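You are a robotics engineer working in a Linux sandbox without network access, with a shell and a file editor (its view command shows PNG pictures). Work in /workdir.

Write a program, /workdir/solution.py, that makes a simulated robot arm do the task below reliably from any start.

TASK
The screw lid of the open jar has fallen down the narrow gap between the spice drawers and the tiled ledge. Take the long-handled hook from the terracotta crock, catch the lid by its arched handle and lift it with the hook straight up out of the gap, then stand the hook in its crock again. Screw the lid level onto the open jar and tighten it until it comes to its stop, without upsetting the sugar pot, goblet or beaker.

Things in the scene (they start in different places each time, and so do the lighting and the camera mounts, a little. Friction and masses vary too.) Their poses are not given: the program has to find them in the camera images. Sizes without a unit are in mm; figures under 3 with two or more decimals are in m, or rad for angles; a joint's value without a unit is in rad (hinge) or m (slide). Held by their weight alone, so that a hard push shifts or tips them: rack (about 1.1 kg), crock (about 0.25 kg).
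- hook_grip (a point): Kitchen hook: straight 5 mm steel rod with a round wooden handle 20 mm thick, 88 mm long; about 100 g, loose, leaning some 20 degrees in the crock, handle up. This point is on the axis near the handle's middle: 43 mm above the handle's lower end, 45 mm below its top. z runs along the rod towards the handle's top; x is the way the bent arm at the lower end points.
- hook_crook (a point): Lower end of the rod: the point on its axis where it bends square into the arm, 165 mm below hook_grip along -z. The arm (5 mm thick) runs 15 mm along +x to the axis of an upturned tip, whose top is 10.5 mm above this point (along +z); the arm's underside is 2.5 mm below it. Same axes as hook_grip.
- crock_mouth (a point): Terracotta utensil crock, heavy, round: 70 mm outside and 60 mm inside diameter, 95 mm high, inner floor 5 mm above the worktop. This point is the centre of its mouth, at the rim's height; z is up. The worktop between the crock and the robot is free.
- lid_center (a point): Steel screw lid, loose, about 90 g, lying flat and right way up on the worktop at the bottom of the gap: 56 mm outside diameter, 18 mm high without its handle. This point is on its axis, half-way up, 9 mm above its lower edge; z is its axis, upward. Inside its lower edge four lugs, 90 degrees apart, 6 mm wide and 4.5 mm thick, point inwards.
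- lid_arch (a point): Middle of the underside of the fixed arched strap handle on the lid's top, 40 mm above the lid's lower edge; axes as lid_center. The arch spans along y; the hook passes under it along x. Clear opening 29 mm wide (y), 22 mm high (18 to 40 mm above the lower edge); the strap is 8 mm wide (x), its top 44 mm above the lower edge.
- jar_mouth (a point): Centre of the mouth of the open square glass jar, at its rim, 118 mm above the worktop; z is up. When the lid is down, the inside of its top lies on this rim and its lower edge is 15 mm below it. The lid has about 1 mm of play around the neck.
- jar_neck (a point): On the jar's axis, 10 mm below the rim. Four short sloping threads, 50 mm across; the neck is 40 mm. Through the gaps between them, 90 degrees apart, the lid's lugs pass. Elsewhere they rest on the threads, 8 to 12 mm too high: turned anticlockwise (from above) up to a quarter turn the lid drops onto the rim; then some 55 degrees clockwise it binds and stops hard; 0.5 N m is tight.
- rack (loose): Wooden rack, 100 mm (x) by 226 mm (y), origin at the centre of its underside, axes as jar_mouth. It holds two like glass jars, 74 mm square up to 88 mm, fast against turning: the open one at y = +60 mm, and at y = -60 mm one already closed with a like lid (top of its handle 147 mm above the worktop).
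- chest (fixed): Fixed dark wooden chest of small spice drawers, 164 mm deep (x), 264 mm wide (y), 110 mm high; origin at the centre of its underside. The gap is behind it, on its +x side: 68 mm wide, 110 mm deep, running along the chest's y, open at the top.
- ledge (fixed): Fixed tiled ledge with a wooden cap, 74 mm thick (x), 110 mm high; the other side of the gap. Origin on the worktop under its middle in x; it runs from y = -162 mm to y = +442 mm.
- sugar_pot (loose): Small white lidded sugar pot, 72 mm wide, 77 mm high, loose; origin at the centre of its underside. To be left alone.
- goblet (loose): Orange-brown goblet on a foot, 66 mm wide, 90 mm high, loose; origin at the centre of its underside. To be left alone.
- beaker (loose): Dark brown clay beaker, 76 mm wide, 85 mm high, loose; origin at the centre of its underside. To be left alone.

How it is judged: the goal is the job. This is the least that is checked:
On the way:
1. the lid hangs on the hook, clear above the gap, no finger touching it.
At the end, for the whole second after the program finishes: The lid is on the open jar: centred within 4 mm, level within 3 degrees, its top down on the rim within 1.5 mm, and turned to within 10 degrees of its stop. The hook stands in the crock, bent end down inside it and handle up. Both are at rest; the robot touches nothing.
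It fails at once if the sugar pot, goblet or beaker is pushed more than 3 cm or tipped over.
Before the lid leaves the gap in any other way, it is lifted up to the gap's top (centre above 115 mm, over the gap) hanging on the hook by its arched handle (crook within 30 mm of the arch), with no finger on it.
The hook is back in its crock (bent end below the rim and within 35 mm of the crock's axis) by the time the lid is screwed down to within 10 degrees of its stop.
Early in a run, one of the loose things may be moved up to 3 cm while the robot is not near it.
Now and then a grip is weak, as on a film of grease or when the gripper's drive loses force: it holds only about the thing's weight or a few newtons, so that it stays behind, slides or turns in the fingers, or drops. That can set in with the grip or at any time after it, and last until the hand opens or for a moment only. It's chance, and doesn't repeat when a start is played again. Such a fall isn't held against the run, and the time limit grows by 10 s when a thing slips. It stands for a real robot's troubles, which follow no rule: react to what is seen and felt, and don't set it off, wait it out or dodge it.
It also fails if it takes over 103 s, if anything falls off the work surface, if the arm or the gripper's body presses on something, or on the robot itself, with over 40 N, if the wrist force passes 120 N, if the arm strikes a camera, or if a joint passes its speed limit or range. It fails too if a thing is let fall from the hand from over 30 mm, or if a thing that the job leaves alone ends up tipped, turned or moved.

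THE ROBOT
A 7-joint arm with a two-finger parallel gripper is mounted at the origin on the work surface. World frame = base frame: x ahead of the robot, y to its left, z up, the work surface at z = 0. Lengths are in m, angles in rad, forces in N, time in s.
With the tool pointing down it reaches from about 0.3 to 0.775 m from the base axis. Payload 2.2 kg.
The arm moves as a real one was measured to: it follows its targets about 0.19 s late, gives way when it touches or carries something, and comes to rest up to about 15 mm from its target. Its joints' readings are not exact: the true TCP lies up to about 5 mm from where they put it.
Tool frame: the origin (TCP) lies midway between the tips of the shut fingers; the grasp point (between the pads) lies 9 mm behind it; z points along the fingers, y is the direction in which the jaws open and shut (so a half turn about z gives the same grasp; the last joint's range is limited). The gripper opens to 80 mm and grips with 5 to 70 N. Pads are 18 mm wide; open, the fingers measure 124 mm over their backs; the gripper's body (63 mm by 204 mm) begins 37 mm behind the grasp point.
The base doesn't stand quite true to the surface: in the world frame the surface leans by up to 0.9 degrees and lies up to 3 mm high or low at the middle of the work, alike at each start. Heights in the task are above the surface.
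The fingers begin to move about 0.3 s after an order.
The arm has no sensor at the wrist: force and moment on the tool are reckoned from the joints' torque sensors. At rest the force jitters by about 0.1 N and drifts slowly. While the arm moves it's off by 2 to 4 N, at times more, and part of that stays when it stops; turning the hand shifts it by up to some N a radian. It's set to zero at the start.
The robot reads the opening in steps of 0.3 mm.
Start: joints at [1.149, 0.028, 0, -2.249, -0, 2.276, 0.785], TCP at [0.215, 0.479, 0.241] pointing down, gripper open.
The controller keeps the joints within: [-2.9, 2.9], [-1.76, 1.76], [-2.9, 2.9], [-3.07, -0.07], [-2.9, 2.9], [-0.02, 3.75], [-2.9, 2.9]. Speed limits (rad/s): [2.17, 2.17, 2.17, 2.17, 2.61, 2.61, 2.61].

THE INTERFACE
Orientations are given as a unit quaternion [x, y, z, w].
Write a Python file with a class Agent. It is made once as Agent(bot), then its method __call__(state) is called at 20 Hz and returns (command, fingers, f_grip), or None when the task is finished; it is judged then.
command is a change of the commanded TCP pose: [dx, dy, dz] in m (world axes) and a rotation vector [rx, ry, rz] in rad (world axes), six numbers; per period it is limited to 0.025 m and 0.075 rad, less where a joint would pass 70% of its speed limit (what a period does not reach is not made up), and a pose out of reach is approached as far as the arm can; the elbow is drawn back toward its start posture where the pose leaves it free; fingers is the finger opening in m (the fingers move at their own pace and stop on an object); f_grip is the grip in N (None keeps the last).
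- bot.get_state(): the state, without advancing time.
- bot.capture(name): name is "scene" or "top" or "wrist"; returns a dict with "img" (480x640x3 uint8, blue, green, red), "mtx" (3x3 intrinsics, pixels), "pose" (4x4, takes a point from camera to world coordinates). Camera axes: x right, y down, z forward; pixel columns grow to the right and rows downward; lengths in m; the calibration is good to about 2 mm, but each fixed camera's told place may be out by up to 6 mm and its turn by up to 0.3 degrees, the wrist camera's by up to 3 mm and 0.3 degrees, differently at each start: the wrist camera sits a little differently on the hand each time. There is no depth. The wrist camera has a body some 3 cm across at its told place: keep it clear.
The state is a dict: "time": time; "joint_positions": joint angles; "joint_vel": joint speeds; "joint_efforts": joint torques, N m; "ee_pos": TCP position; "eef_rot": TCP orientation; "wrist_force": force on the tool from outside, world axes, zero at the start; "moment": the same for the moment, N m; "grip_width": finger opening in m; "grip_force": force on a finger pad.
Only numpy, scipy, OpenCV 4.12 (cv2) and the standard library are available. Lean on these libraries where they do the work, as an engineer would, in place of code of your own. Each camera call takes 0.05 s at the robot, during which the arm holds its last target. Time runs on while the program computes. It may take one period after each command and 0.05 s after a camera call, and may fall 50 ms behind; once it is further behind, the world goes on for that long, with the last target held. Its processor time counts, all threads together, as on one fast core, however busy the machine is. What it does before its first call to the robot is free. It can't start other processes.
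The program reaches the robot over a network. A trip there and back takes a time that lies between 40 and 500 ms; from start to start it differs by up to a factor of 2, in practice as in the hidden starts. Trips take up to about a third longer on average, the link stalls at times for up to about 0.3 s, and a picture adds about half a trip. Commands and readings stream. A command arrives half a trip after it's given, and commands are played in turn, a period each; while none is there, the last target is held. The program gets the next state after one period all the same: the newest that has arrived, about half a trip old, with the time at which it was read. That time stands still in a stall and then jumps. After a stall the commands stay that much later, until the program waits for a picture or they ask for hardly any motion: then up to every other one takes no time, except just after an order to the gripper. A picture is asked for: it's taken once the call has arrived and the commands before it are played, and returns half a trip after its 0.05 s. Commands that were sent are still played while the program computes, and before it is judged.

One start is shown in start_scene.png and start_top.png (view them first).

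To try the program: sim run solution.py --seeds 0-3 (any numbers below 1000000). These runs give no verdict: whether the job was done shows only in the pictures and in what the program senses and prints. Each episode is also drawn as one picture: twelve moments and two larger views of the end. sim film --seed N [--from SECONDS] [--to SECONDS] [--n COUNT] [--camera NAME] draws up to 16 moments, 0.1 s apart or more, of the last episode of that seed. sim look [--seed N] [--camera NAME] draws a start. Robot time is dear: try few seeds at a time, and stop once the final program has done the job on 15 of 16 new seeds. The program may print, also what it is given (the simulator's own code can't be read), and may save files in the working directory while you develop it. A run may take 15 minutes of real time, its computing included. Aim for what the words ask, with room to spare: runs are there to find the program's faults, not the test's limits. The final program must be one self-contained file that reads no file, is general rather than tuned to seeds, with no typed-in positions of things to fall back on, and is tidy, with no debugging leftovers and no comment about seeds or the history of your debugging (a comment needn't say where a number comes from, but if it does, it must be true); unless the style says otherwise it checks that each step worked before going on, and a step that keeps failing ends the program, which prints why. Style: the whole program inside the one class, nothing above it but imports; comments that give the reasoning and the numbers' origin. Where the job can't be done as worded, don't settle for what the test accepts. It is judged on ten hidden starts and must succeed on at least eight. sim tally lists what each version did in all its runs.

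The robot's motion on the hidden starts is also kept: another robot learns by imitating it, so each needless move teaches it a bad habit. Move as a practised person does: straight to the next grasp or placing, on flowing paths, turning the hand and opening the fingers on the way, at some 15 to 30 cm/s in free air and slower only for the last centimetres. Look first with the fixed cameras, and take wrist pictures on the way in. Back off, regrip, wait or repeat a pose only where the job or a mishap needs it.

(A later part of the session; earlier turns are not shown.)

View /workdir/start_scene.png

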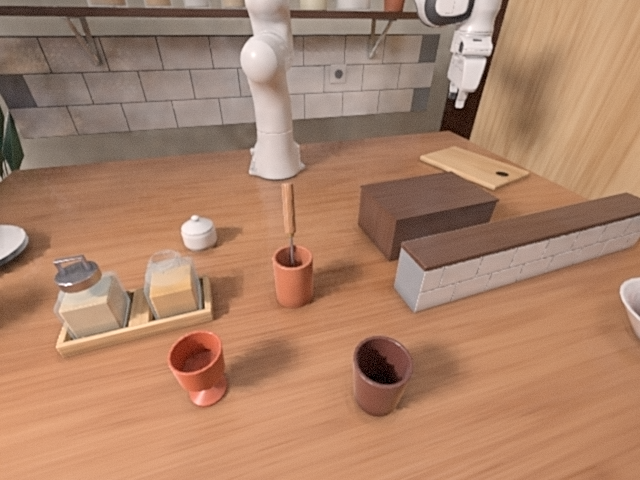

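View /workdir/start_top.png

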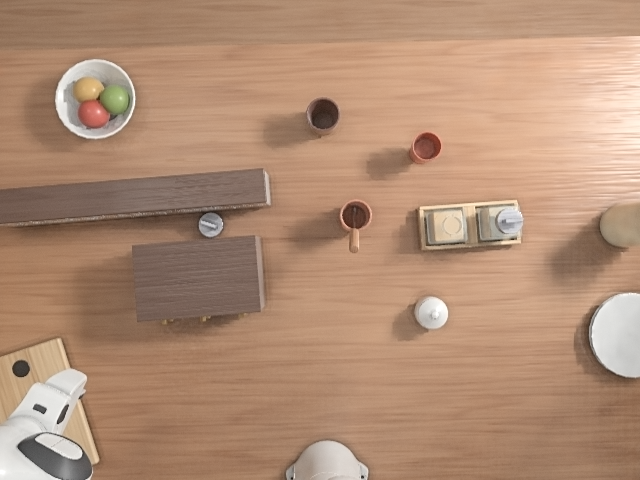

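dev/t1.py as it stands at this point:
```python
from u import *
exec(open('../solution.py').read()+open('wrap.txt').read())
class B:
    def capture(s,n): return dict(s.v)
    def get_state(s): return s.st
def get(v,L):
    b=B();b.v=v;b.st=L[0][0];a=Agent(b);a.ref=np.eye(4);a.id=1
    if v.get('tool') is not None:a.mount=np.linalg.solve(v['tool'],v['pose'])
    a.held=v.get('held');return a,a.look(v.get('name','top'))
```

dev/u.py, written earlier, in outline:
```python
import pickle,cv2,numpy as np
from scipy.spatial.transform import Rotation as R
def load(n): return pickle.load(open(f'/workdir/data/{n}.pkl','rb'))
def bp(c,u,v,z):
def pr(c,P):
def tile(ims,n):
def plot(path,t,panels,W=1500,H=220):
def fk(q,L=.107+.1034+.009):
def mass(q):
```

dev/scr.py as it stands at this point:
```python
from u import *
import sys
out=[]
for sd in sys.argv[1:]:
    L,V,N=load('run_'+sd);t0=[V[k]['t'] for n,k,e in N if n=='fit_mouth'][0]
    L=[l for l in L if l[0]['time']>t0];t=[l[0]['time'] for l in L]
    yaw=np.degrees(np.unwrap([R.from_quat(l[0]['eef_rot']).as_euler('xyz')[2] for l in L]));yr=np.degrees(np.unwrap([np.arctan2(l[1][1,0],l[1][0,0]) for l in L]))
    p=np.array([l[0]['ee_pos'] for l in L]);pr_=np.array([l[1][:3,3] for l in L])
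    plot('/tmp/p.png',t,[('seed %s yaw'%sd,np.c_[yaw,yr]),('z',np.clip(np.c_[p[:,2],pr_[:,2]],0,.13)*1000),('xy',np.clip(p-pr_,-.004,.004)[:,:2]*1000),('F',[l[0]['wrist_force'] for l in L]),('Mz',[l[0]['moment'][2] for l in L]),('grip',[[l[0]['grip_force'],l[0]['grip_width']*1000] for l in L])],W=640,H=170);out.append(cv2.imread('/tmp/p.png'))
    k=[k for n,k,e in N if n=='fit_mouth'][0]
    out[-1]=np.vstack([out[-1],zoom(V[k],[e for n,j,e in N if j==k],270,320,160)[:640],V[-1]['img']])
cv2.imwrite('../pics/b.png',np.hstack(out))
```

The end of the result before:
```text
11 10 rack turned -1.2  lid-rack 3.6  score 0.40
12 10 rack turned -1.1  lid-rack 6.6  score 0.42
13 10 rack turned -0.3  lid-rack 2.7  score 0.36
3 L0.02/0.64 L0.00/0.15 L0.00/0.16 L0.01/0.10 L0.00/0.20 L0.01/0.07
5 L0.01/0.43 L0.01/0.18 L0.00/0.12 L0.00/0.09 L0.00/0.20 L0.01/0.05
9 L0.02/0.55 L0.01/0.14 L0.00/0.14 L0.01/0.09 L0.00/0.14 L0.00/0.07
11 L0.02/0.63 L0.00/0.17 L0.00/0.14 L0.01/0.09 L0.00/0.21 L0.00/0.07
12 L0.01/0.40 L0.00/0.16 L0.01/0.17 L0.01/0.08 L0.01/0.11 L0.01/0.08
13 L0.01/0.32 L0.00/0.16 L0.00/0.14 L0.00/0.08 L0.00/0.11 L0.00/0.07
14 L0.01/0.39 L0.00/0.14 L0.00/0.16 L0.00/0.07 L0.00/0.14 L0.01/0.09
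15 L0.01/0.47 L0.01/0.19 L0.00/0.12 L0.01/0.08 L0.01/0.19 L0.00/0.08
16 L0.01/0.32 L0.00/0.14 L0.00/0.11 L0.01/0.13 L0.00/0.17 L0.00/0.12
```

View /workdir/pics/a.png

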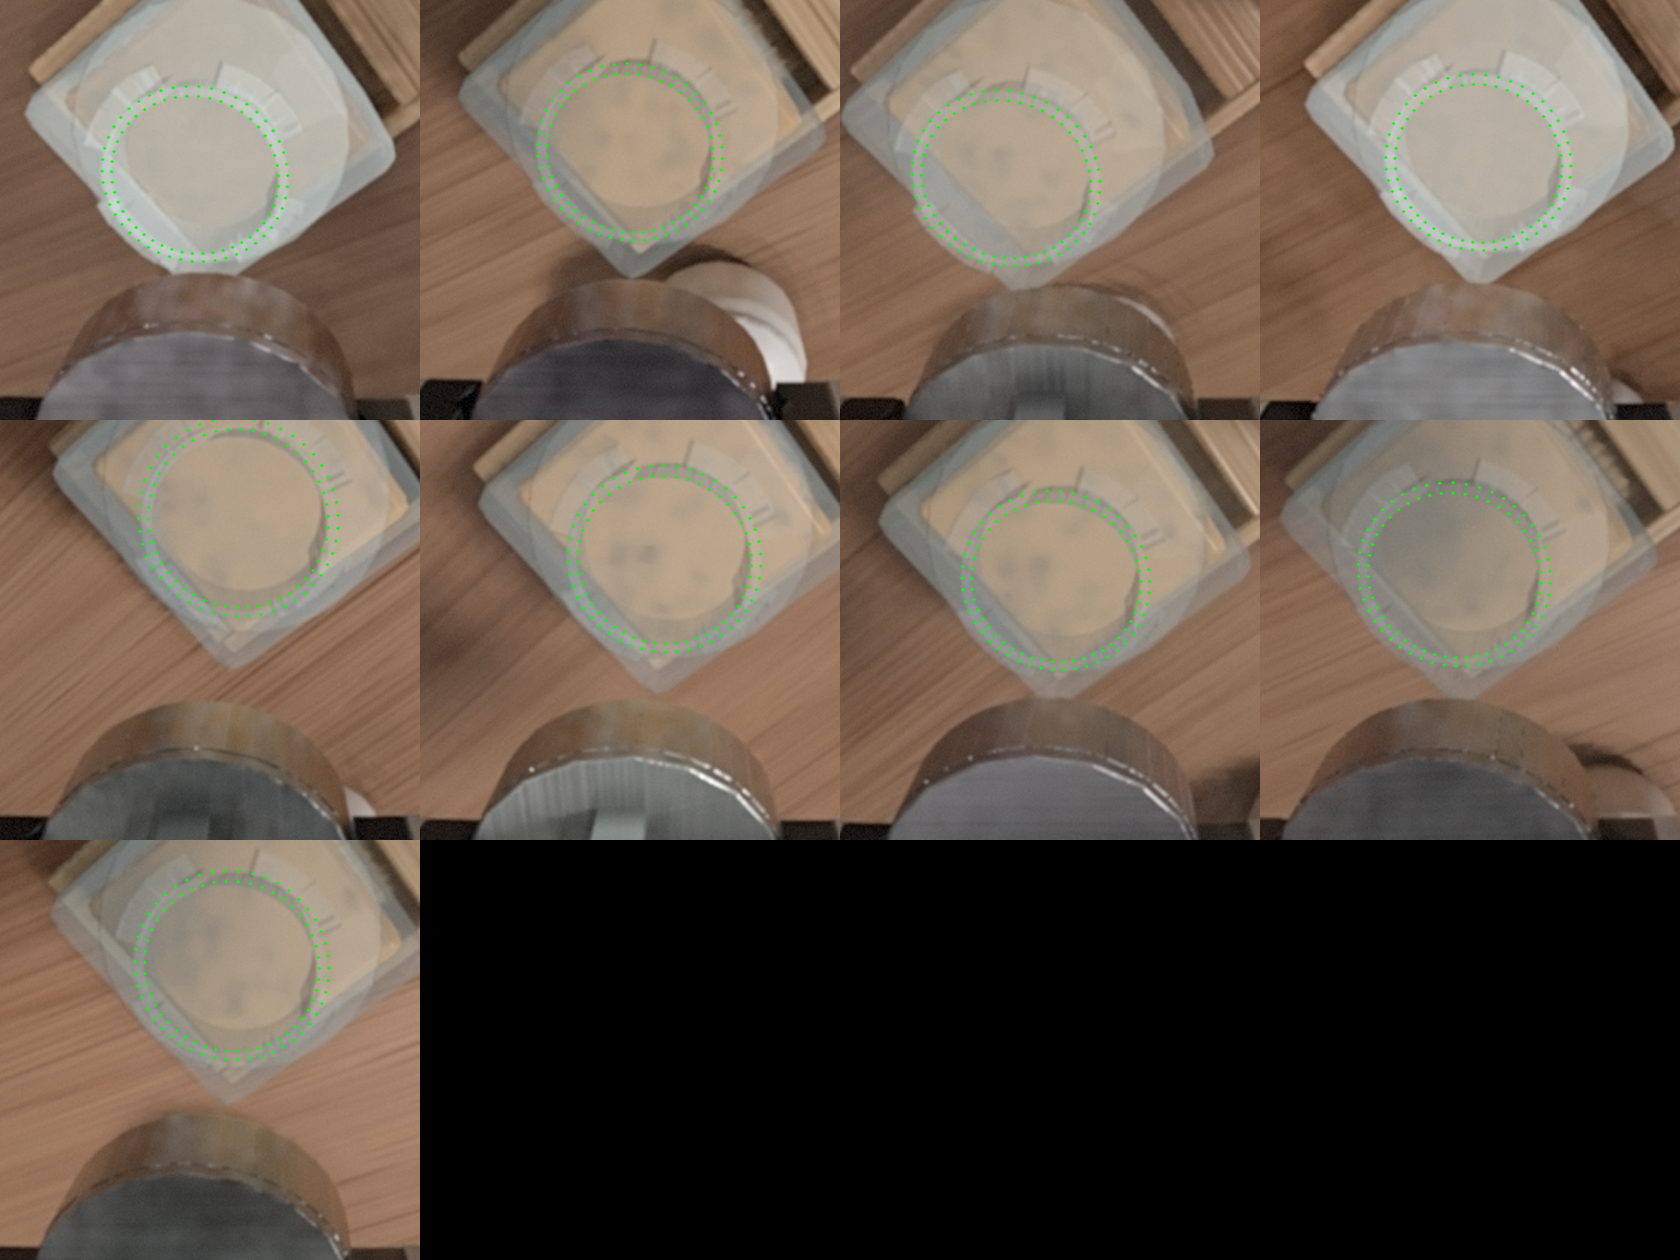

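```bash
cd /workdir/dev && cat > t8.py <<'P'
from t1 import *
import sys,io,contextlib,glob
kernel = cv2.getStructuringElement(cv2.MORPH_ELLIPSE, (9, 9))
th=lambda g,c:np.minimum(cv2.morphologyEx(np.float32(g).copy(), cv2.MORPH_TOPHAT, kernel), c)
ring = lambda x, y: (abs(np.hypot(x, y) - .019) < .0007, abs(abs(np.hypot(x, y) - .019) - .0022) < .0005)
for sd in sys.argv[1:]:
    L,V,N=load('run_'+sd)
    ks=sorted({k for n,k,e in N if n=='fit_mouth'})
    for k in ks:
        e=[e for n,j,e in N if n=='fit_mouth' and j==k][0];m=e.mean((0,1))
        a,v=get(V[k],L);out=[]
        for w in (0,.25,.5,1):
            v2=dict(v);v2['f']=v['f'].copy();v2['f'][...,0]+=w*v['f'][...,1];v2['grad']=[cv2.Sobel(v2["f"], -1, i, 1 - i, scale=1 / 8) for i in (1, 0)]
            plan,corner=a.plan(v2,np.r_[m[:2],.118],.054,.0005);plan=th(plan[...,0],.025)
            x,y=np.mgrid[-48:49,-48:49]*.0005;A,B=ring(x,y);M=cv2.matchTemplate(plan,np.float32(A/A.sum()-B/B.sum()),cv2.TM_CCORR)
            _,p1,_,(j,i)=cv2.minMaxLoc(M);cv2.circle(M,(j,i),5,-9,-1);p2=M.max()
            pos=np.r_[corner+np.array([i+48,j+48])*.0005,.118]
            rim, place = np.vstack([a.arc(.02, 0, 48), a.arc(.018, 0, 48)[:, ::-1]]), a.along_sight(v, pos)
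            x,sc=_Base.fit(lambda X: a.contrast(v2, rim, place(X), 0, .01), np.zeros(4), [.0015, .0015, .007, 0])
            d=(place(x[None])[0,:3,3]-m)*1000
            out.append('| %.1f %.2f %5.1f %5.1f %5.1f'%(p1/p2,sc,*d))
        print(sd,*out)
P
python3 t8.py 3 5 9 11 12 13 14 15 16; python3 scr.py 11 12 13
```

View /workdir/pics/b.png

```text
Traceback (most recent call last):
  File "/workdir/dev/t8.py", line 19, in <module>
    x,sc=_Base.fit(lambda X: a.contrast(v2, rim, place(X), 0, .01), np.zeros(4), [.0015, .0015, .007, 0])
         ^^^^^
NameError: name '_Base' is not defined
```

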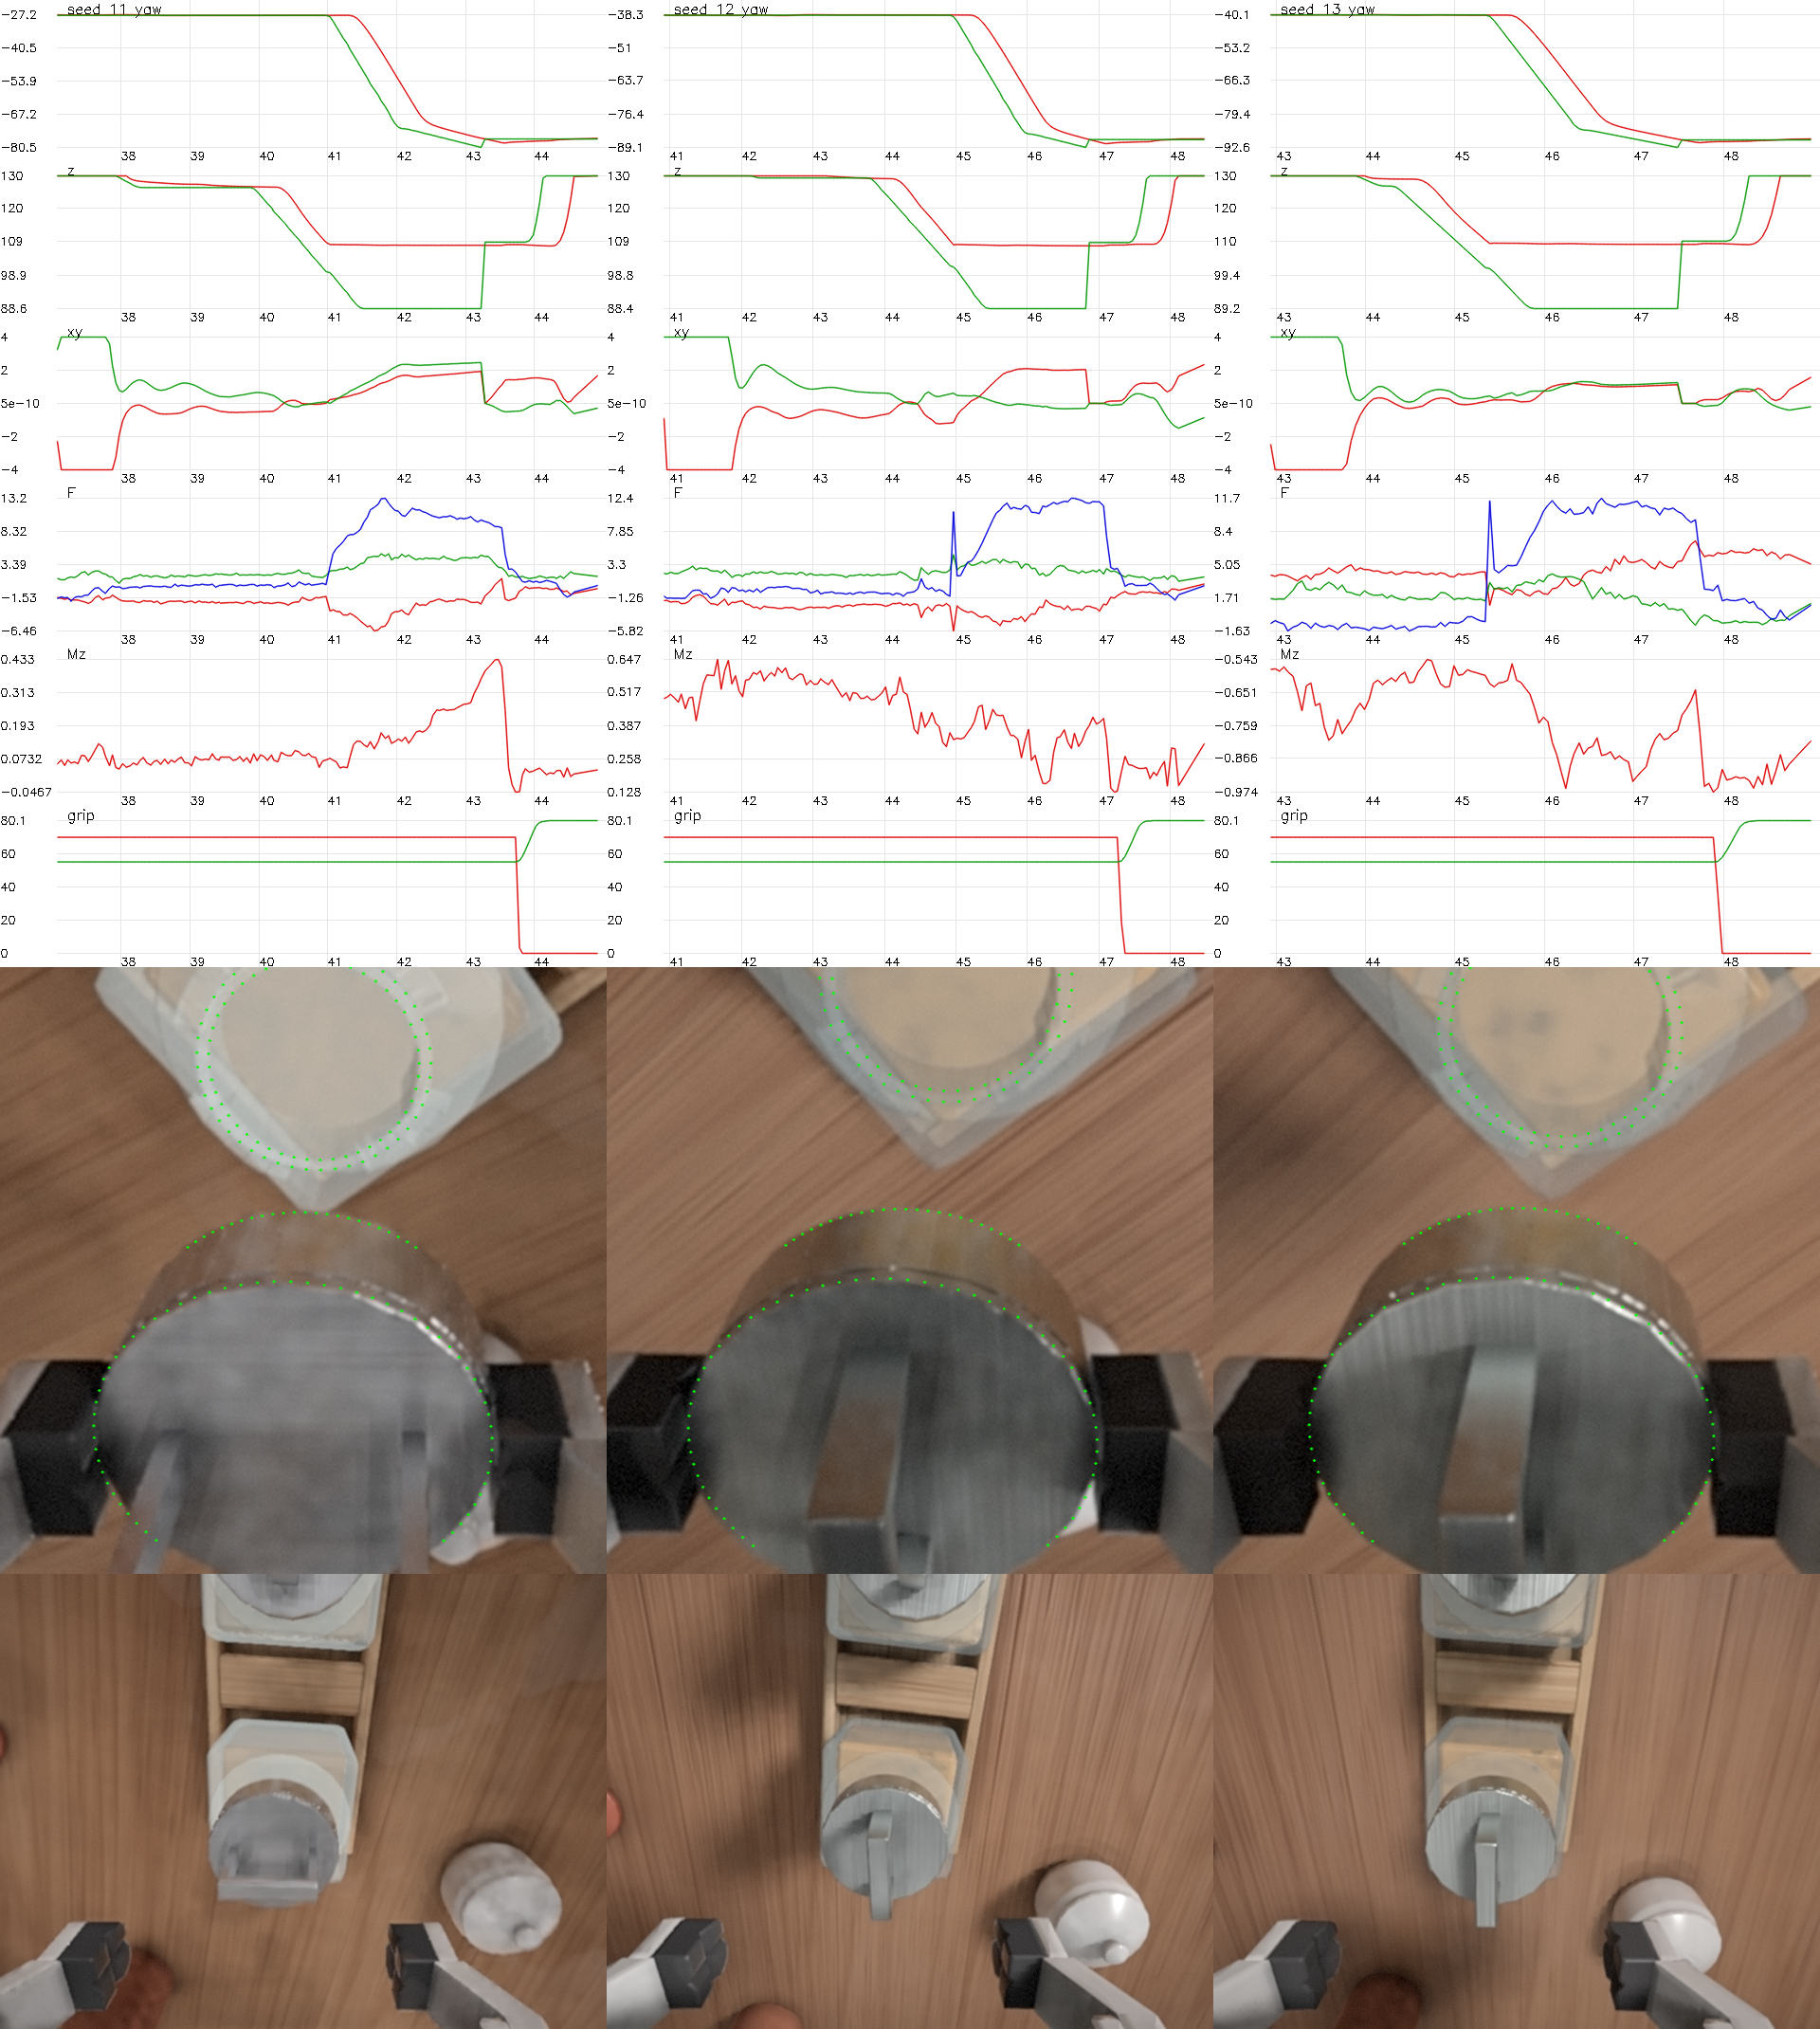

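```bash
cd /workdir/dev && sed -i 's/_Base.fit(/Agent.__mro__[1].fit(/' t8.py && python3 t8.py 3 5 9 11 12 13 14 15 16; cat > t9.py <<'P'
from u import *
import sys
out=[]
for sd in sys.argv[1:]:
    L,V,N=load('run_'+sd);t0=[V[k]['t'] for n,k,e in N if n=='fit_mouth'][-1]
    L=[l for l in L if l[0]['time']>t0]
    yr=np.degrees(np.unwrap([np.arctan2(l[1][1,0],l[1][0,0]) for l in L]));i=np.argmax(yr<yr[5]-6);L=L[i-5:i+75]
    t=[l[0]['time'] for l in L]
    yaw=np.degrees(np.unwrap([R.from_quat(l[0]['eef_rot']).as_euler('xyz')[2] for l in L]))
    plot('/tmp/p.png',t,[('seed %s yaw'%sd,np.clip(yaw-yaw.min(),0,12)),('Mz',[l[0]['moment'][2] for l in L]),('t7',[l[0]['joint_efforts'][6] for l in L]),('v7',np.clip([l[0]['joint_vel'][6] for l in L],-.1,.3))],W=600,H=190);out.append(cv2.imread('/tmp/p.png'))
cv2.imwrite('../pics/b.png',tile(out,3))
P
python3 t9.py 11 12 13 14 15 16
```

View /workdir/pics/b.png

```text
3 | 3.8 0.64   0.0   0.0   0.0 | 3.6 0.66   0.0   0.0   0.0 | 3.6 0.67   0.0  -0.0   0.0 | 3.7 0.70   0.0  -0.0   0.2
5 | 2.0 0.43  -0.0   0.0  -0.1 | 2.0 0.51   0.1  -0.0  -0.3 | 2.0 0.57   0.2   0.0  -0.1 | 2.3 0.65   0.2   0.2  -0.1
9 | 3.4 0.55   0.0  -0.0   0.1 | 3.7 0.59  -0.0   0.1  -0.0 | 3.2 0.62  -0.1   0.1  -0.1 | 3.0 0.66  -0.1   0.1  -0.1
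11 | 3.3 0.63   0.0  -0.0   0.1 | 3.6 0.65  -0.0  -0.0   0.0 | 3.5 0.67  -0.0  -0.0   0.0 | 3.2 0.70   0.0  -0.1   0.1
12 | 1.5 0.40  -0.0  -0.0   0.0 | 1.3 0.48  -0.1   0.0  -0.2 | 1.7 0.53  -0.8   0.2  -1.6 | 2.9 0.60  -0.8   0.4  -1.6
13 | 2.2 0.32   0.3  -0.6   1.1 | 2.4 0.43   0.3  -0.3   0.6 | 3.3 0.52   0.1   0.0   0.2 | 3.7 0.66   0.1   0.0   0.5
14 | 1.9 0.39  -0.0   0.0  -0.1 | 2.6 0.50   0.0   0.0  -0.3 | 3.4 0.59   0.0   0.2  -0.3 | 3.4 0.69   0.0   0.2  -0.3
15 | 1.9 0.47   0.0  -0.0   0.0 | 2.6 0.55   0.0   0.0   0.1 | 3.4 0.60  -0.0   0.1   0.0 | 3.7 0.67  -0.1   0.1   0.0
16 | 2.1 0.32  -0.0  -0.0  -0.0 | 2.3 0.40  -0.1   0.2  -0.4 | 2.5 0.46  -0.1   0.2  -0.5 | 2.9 0.59  -0.7   0.7  -1.6
```

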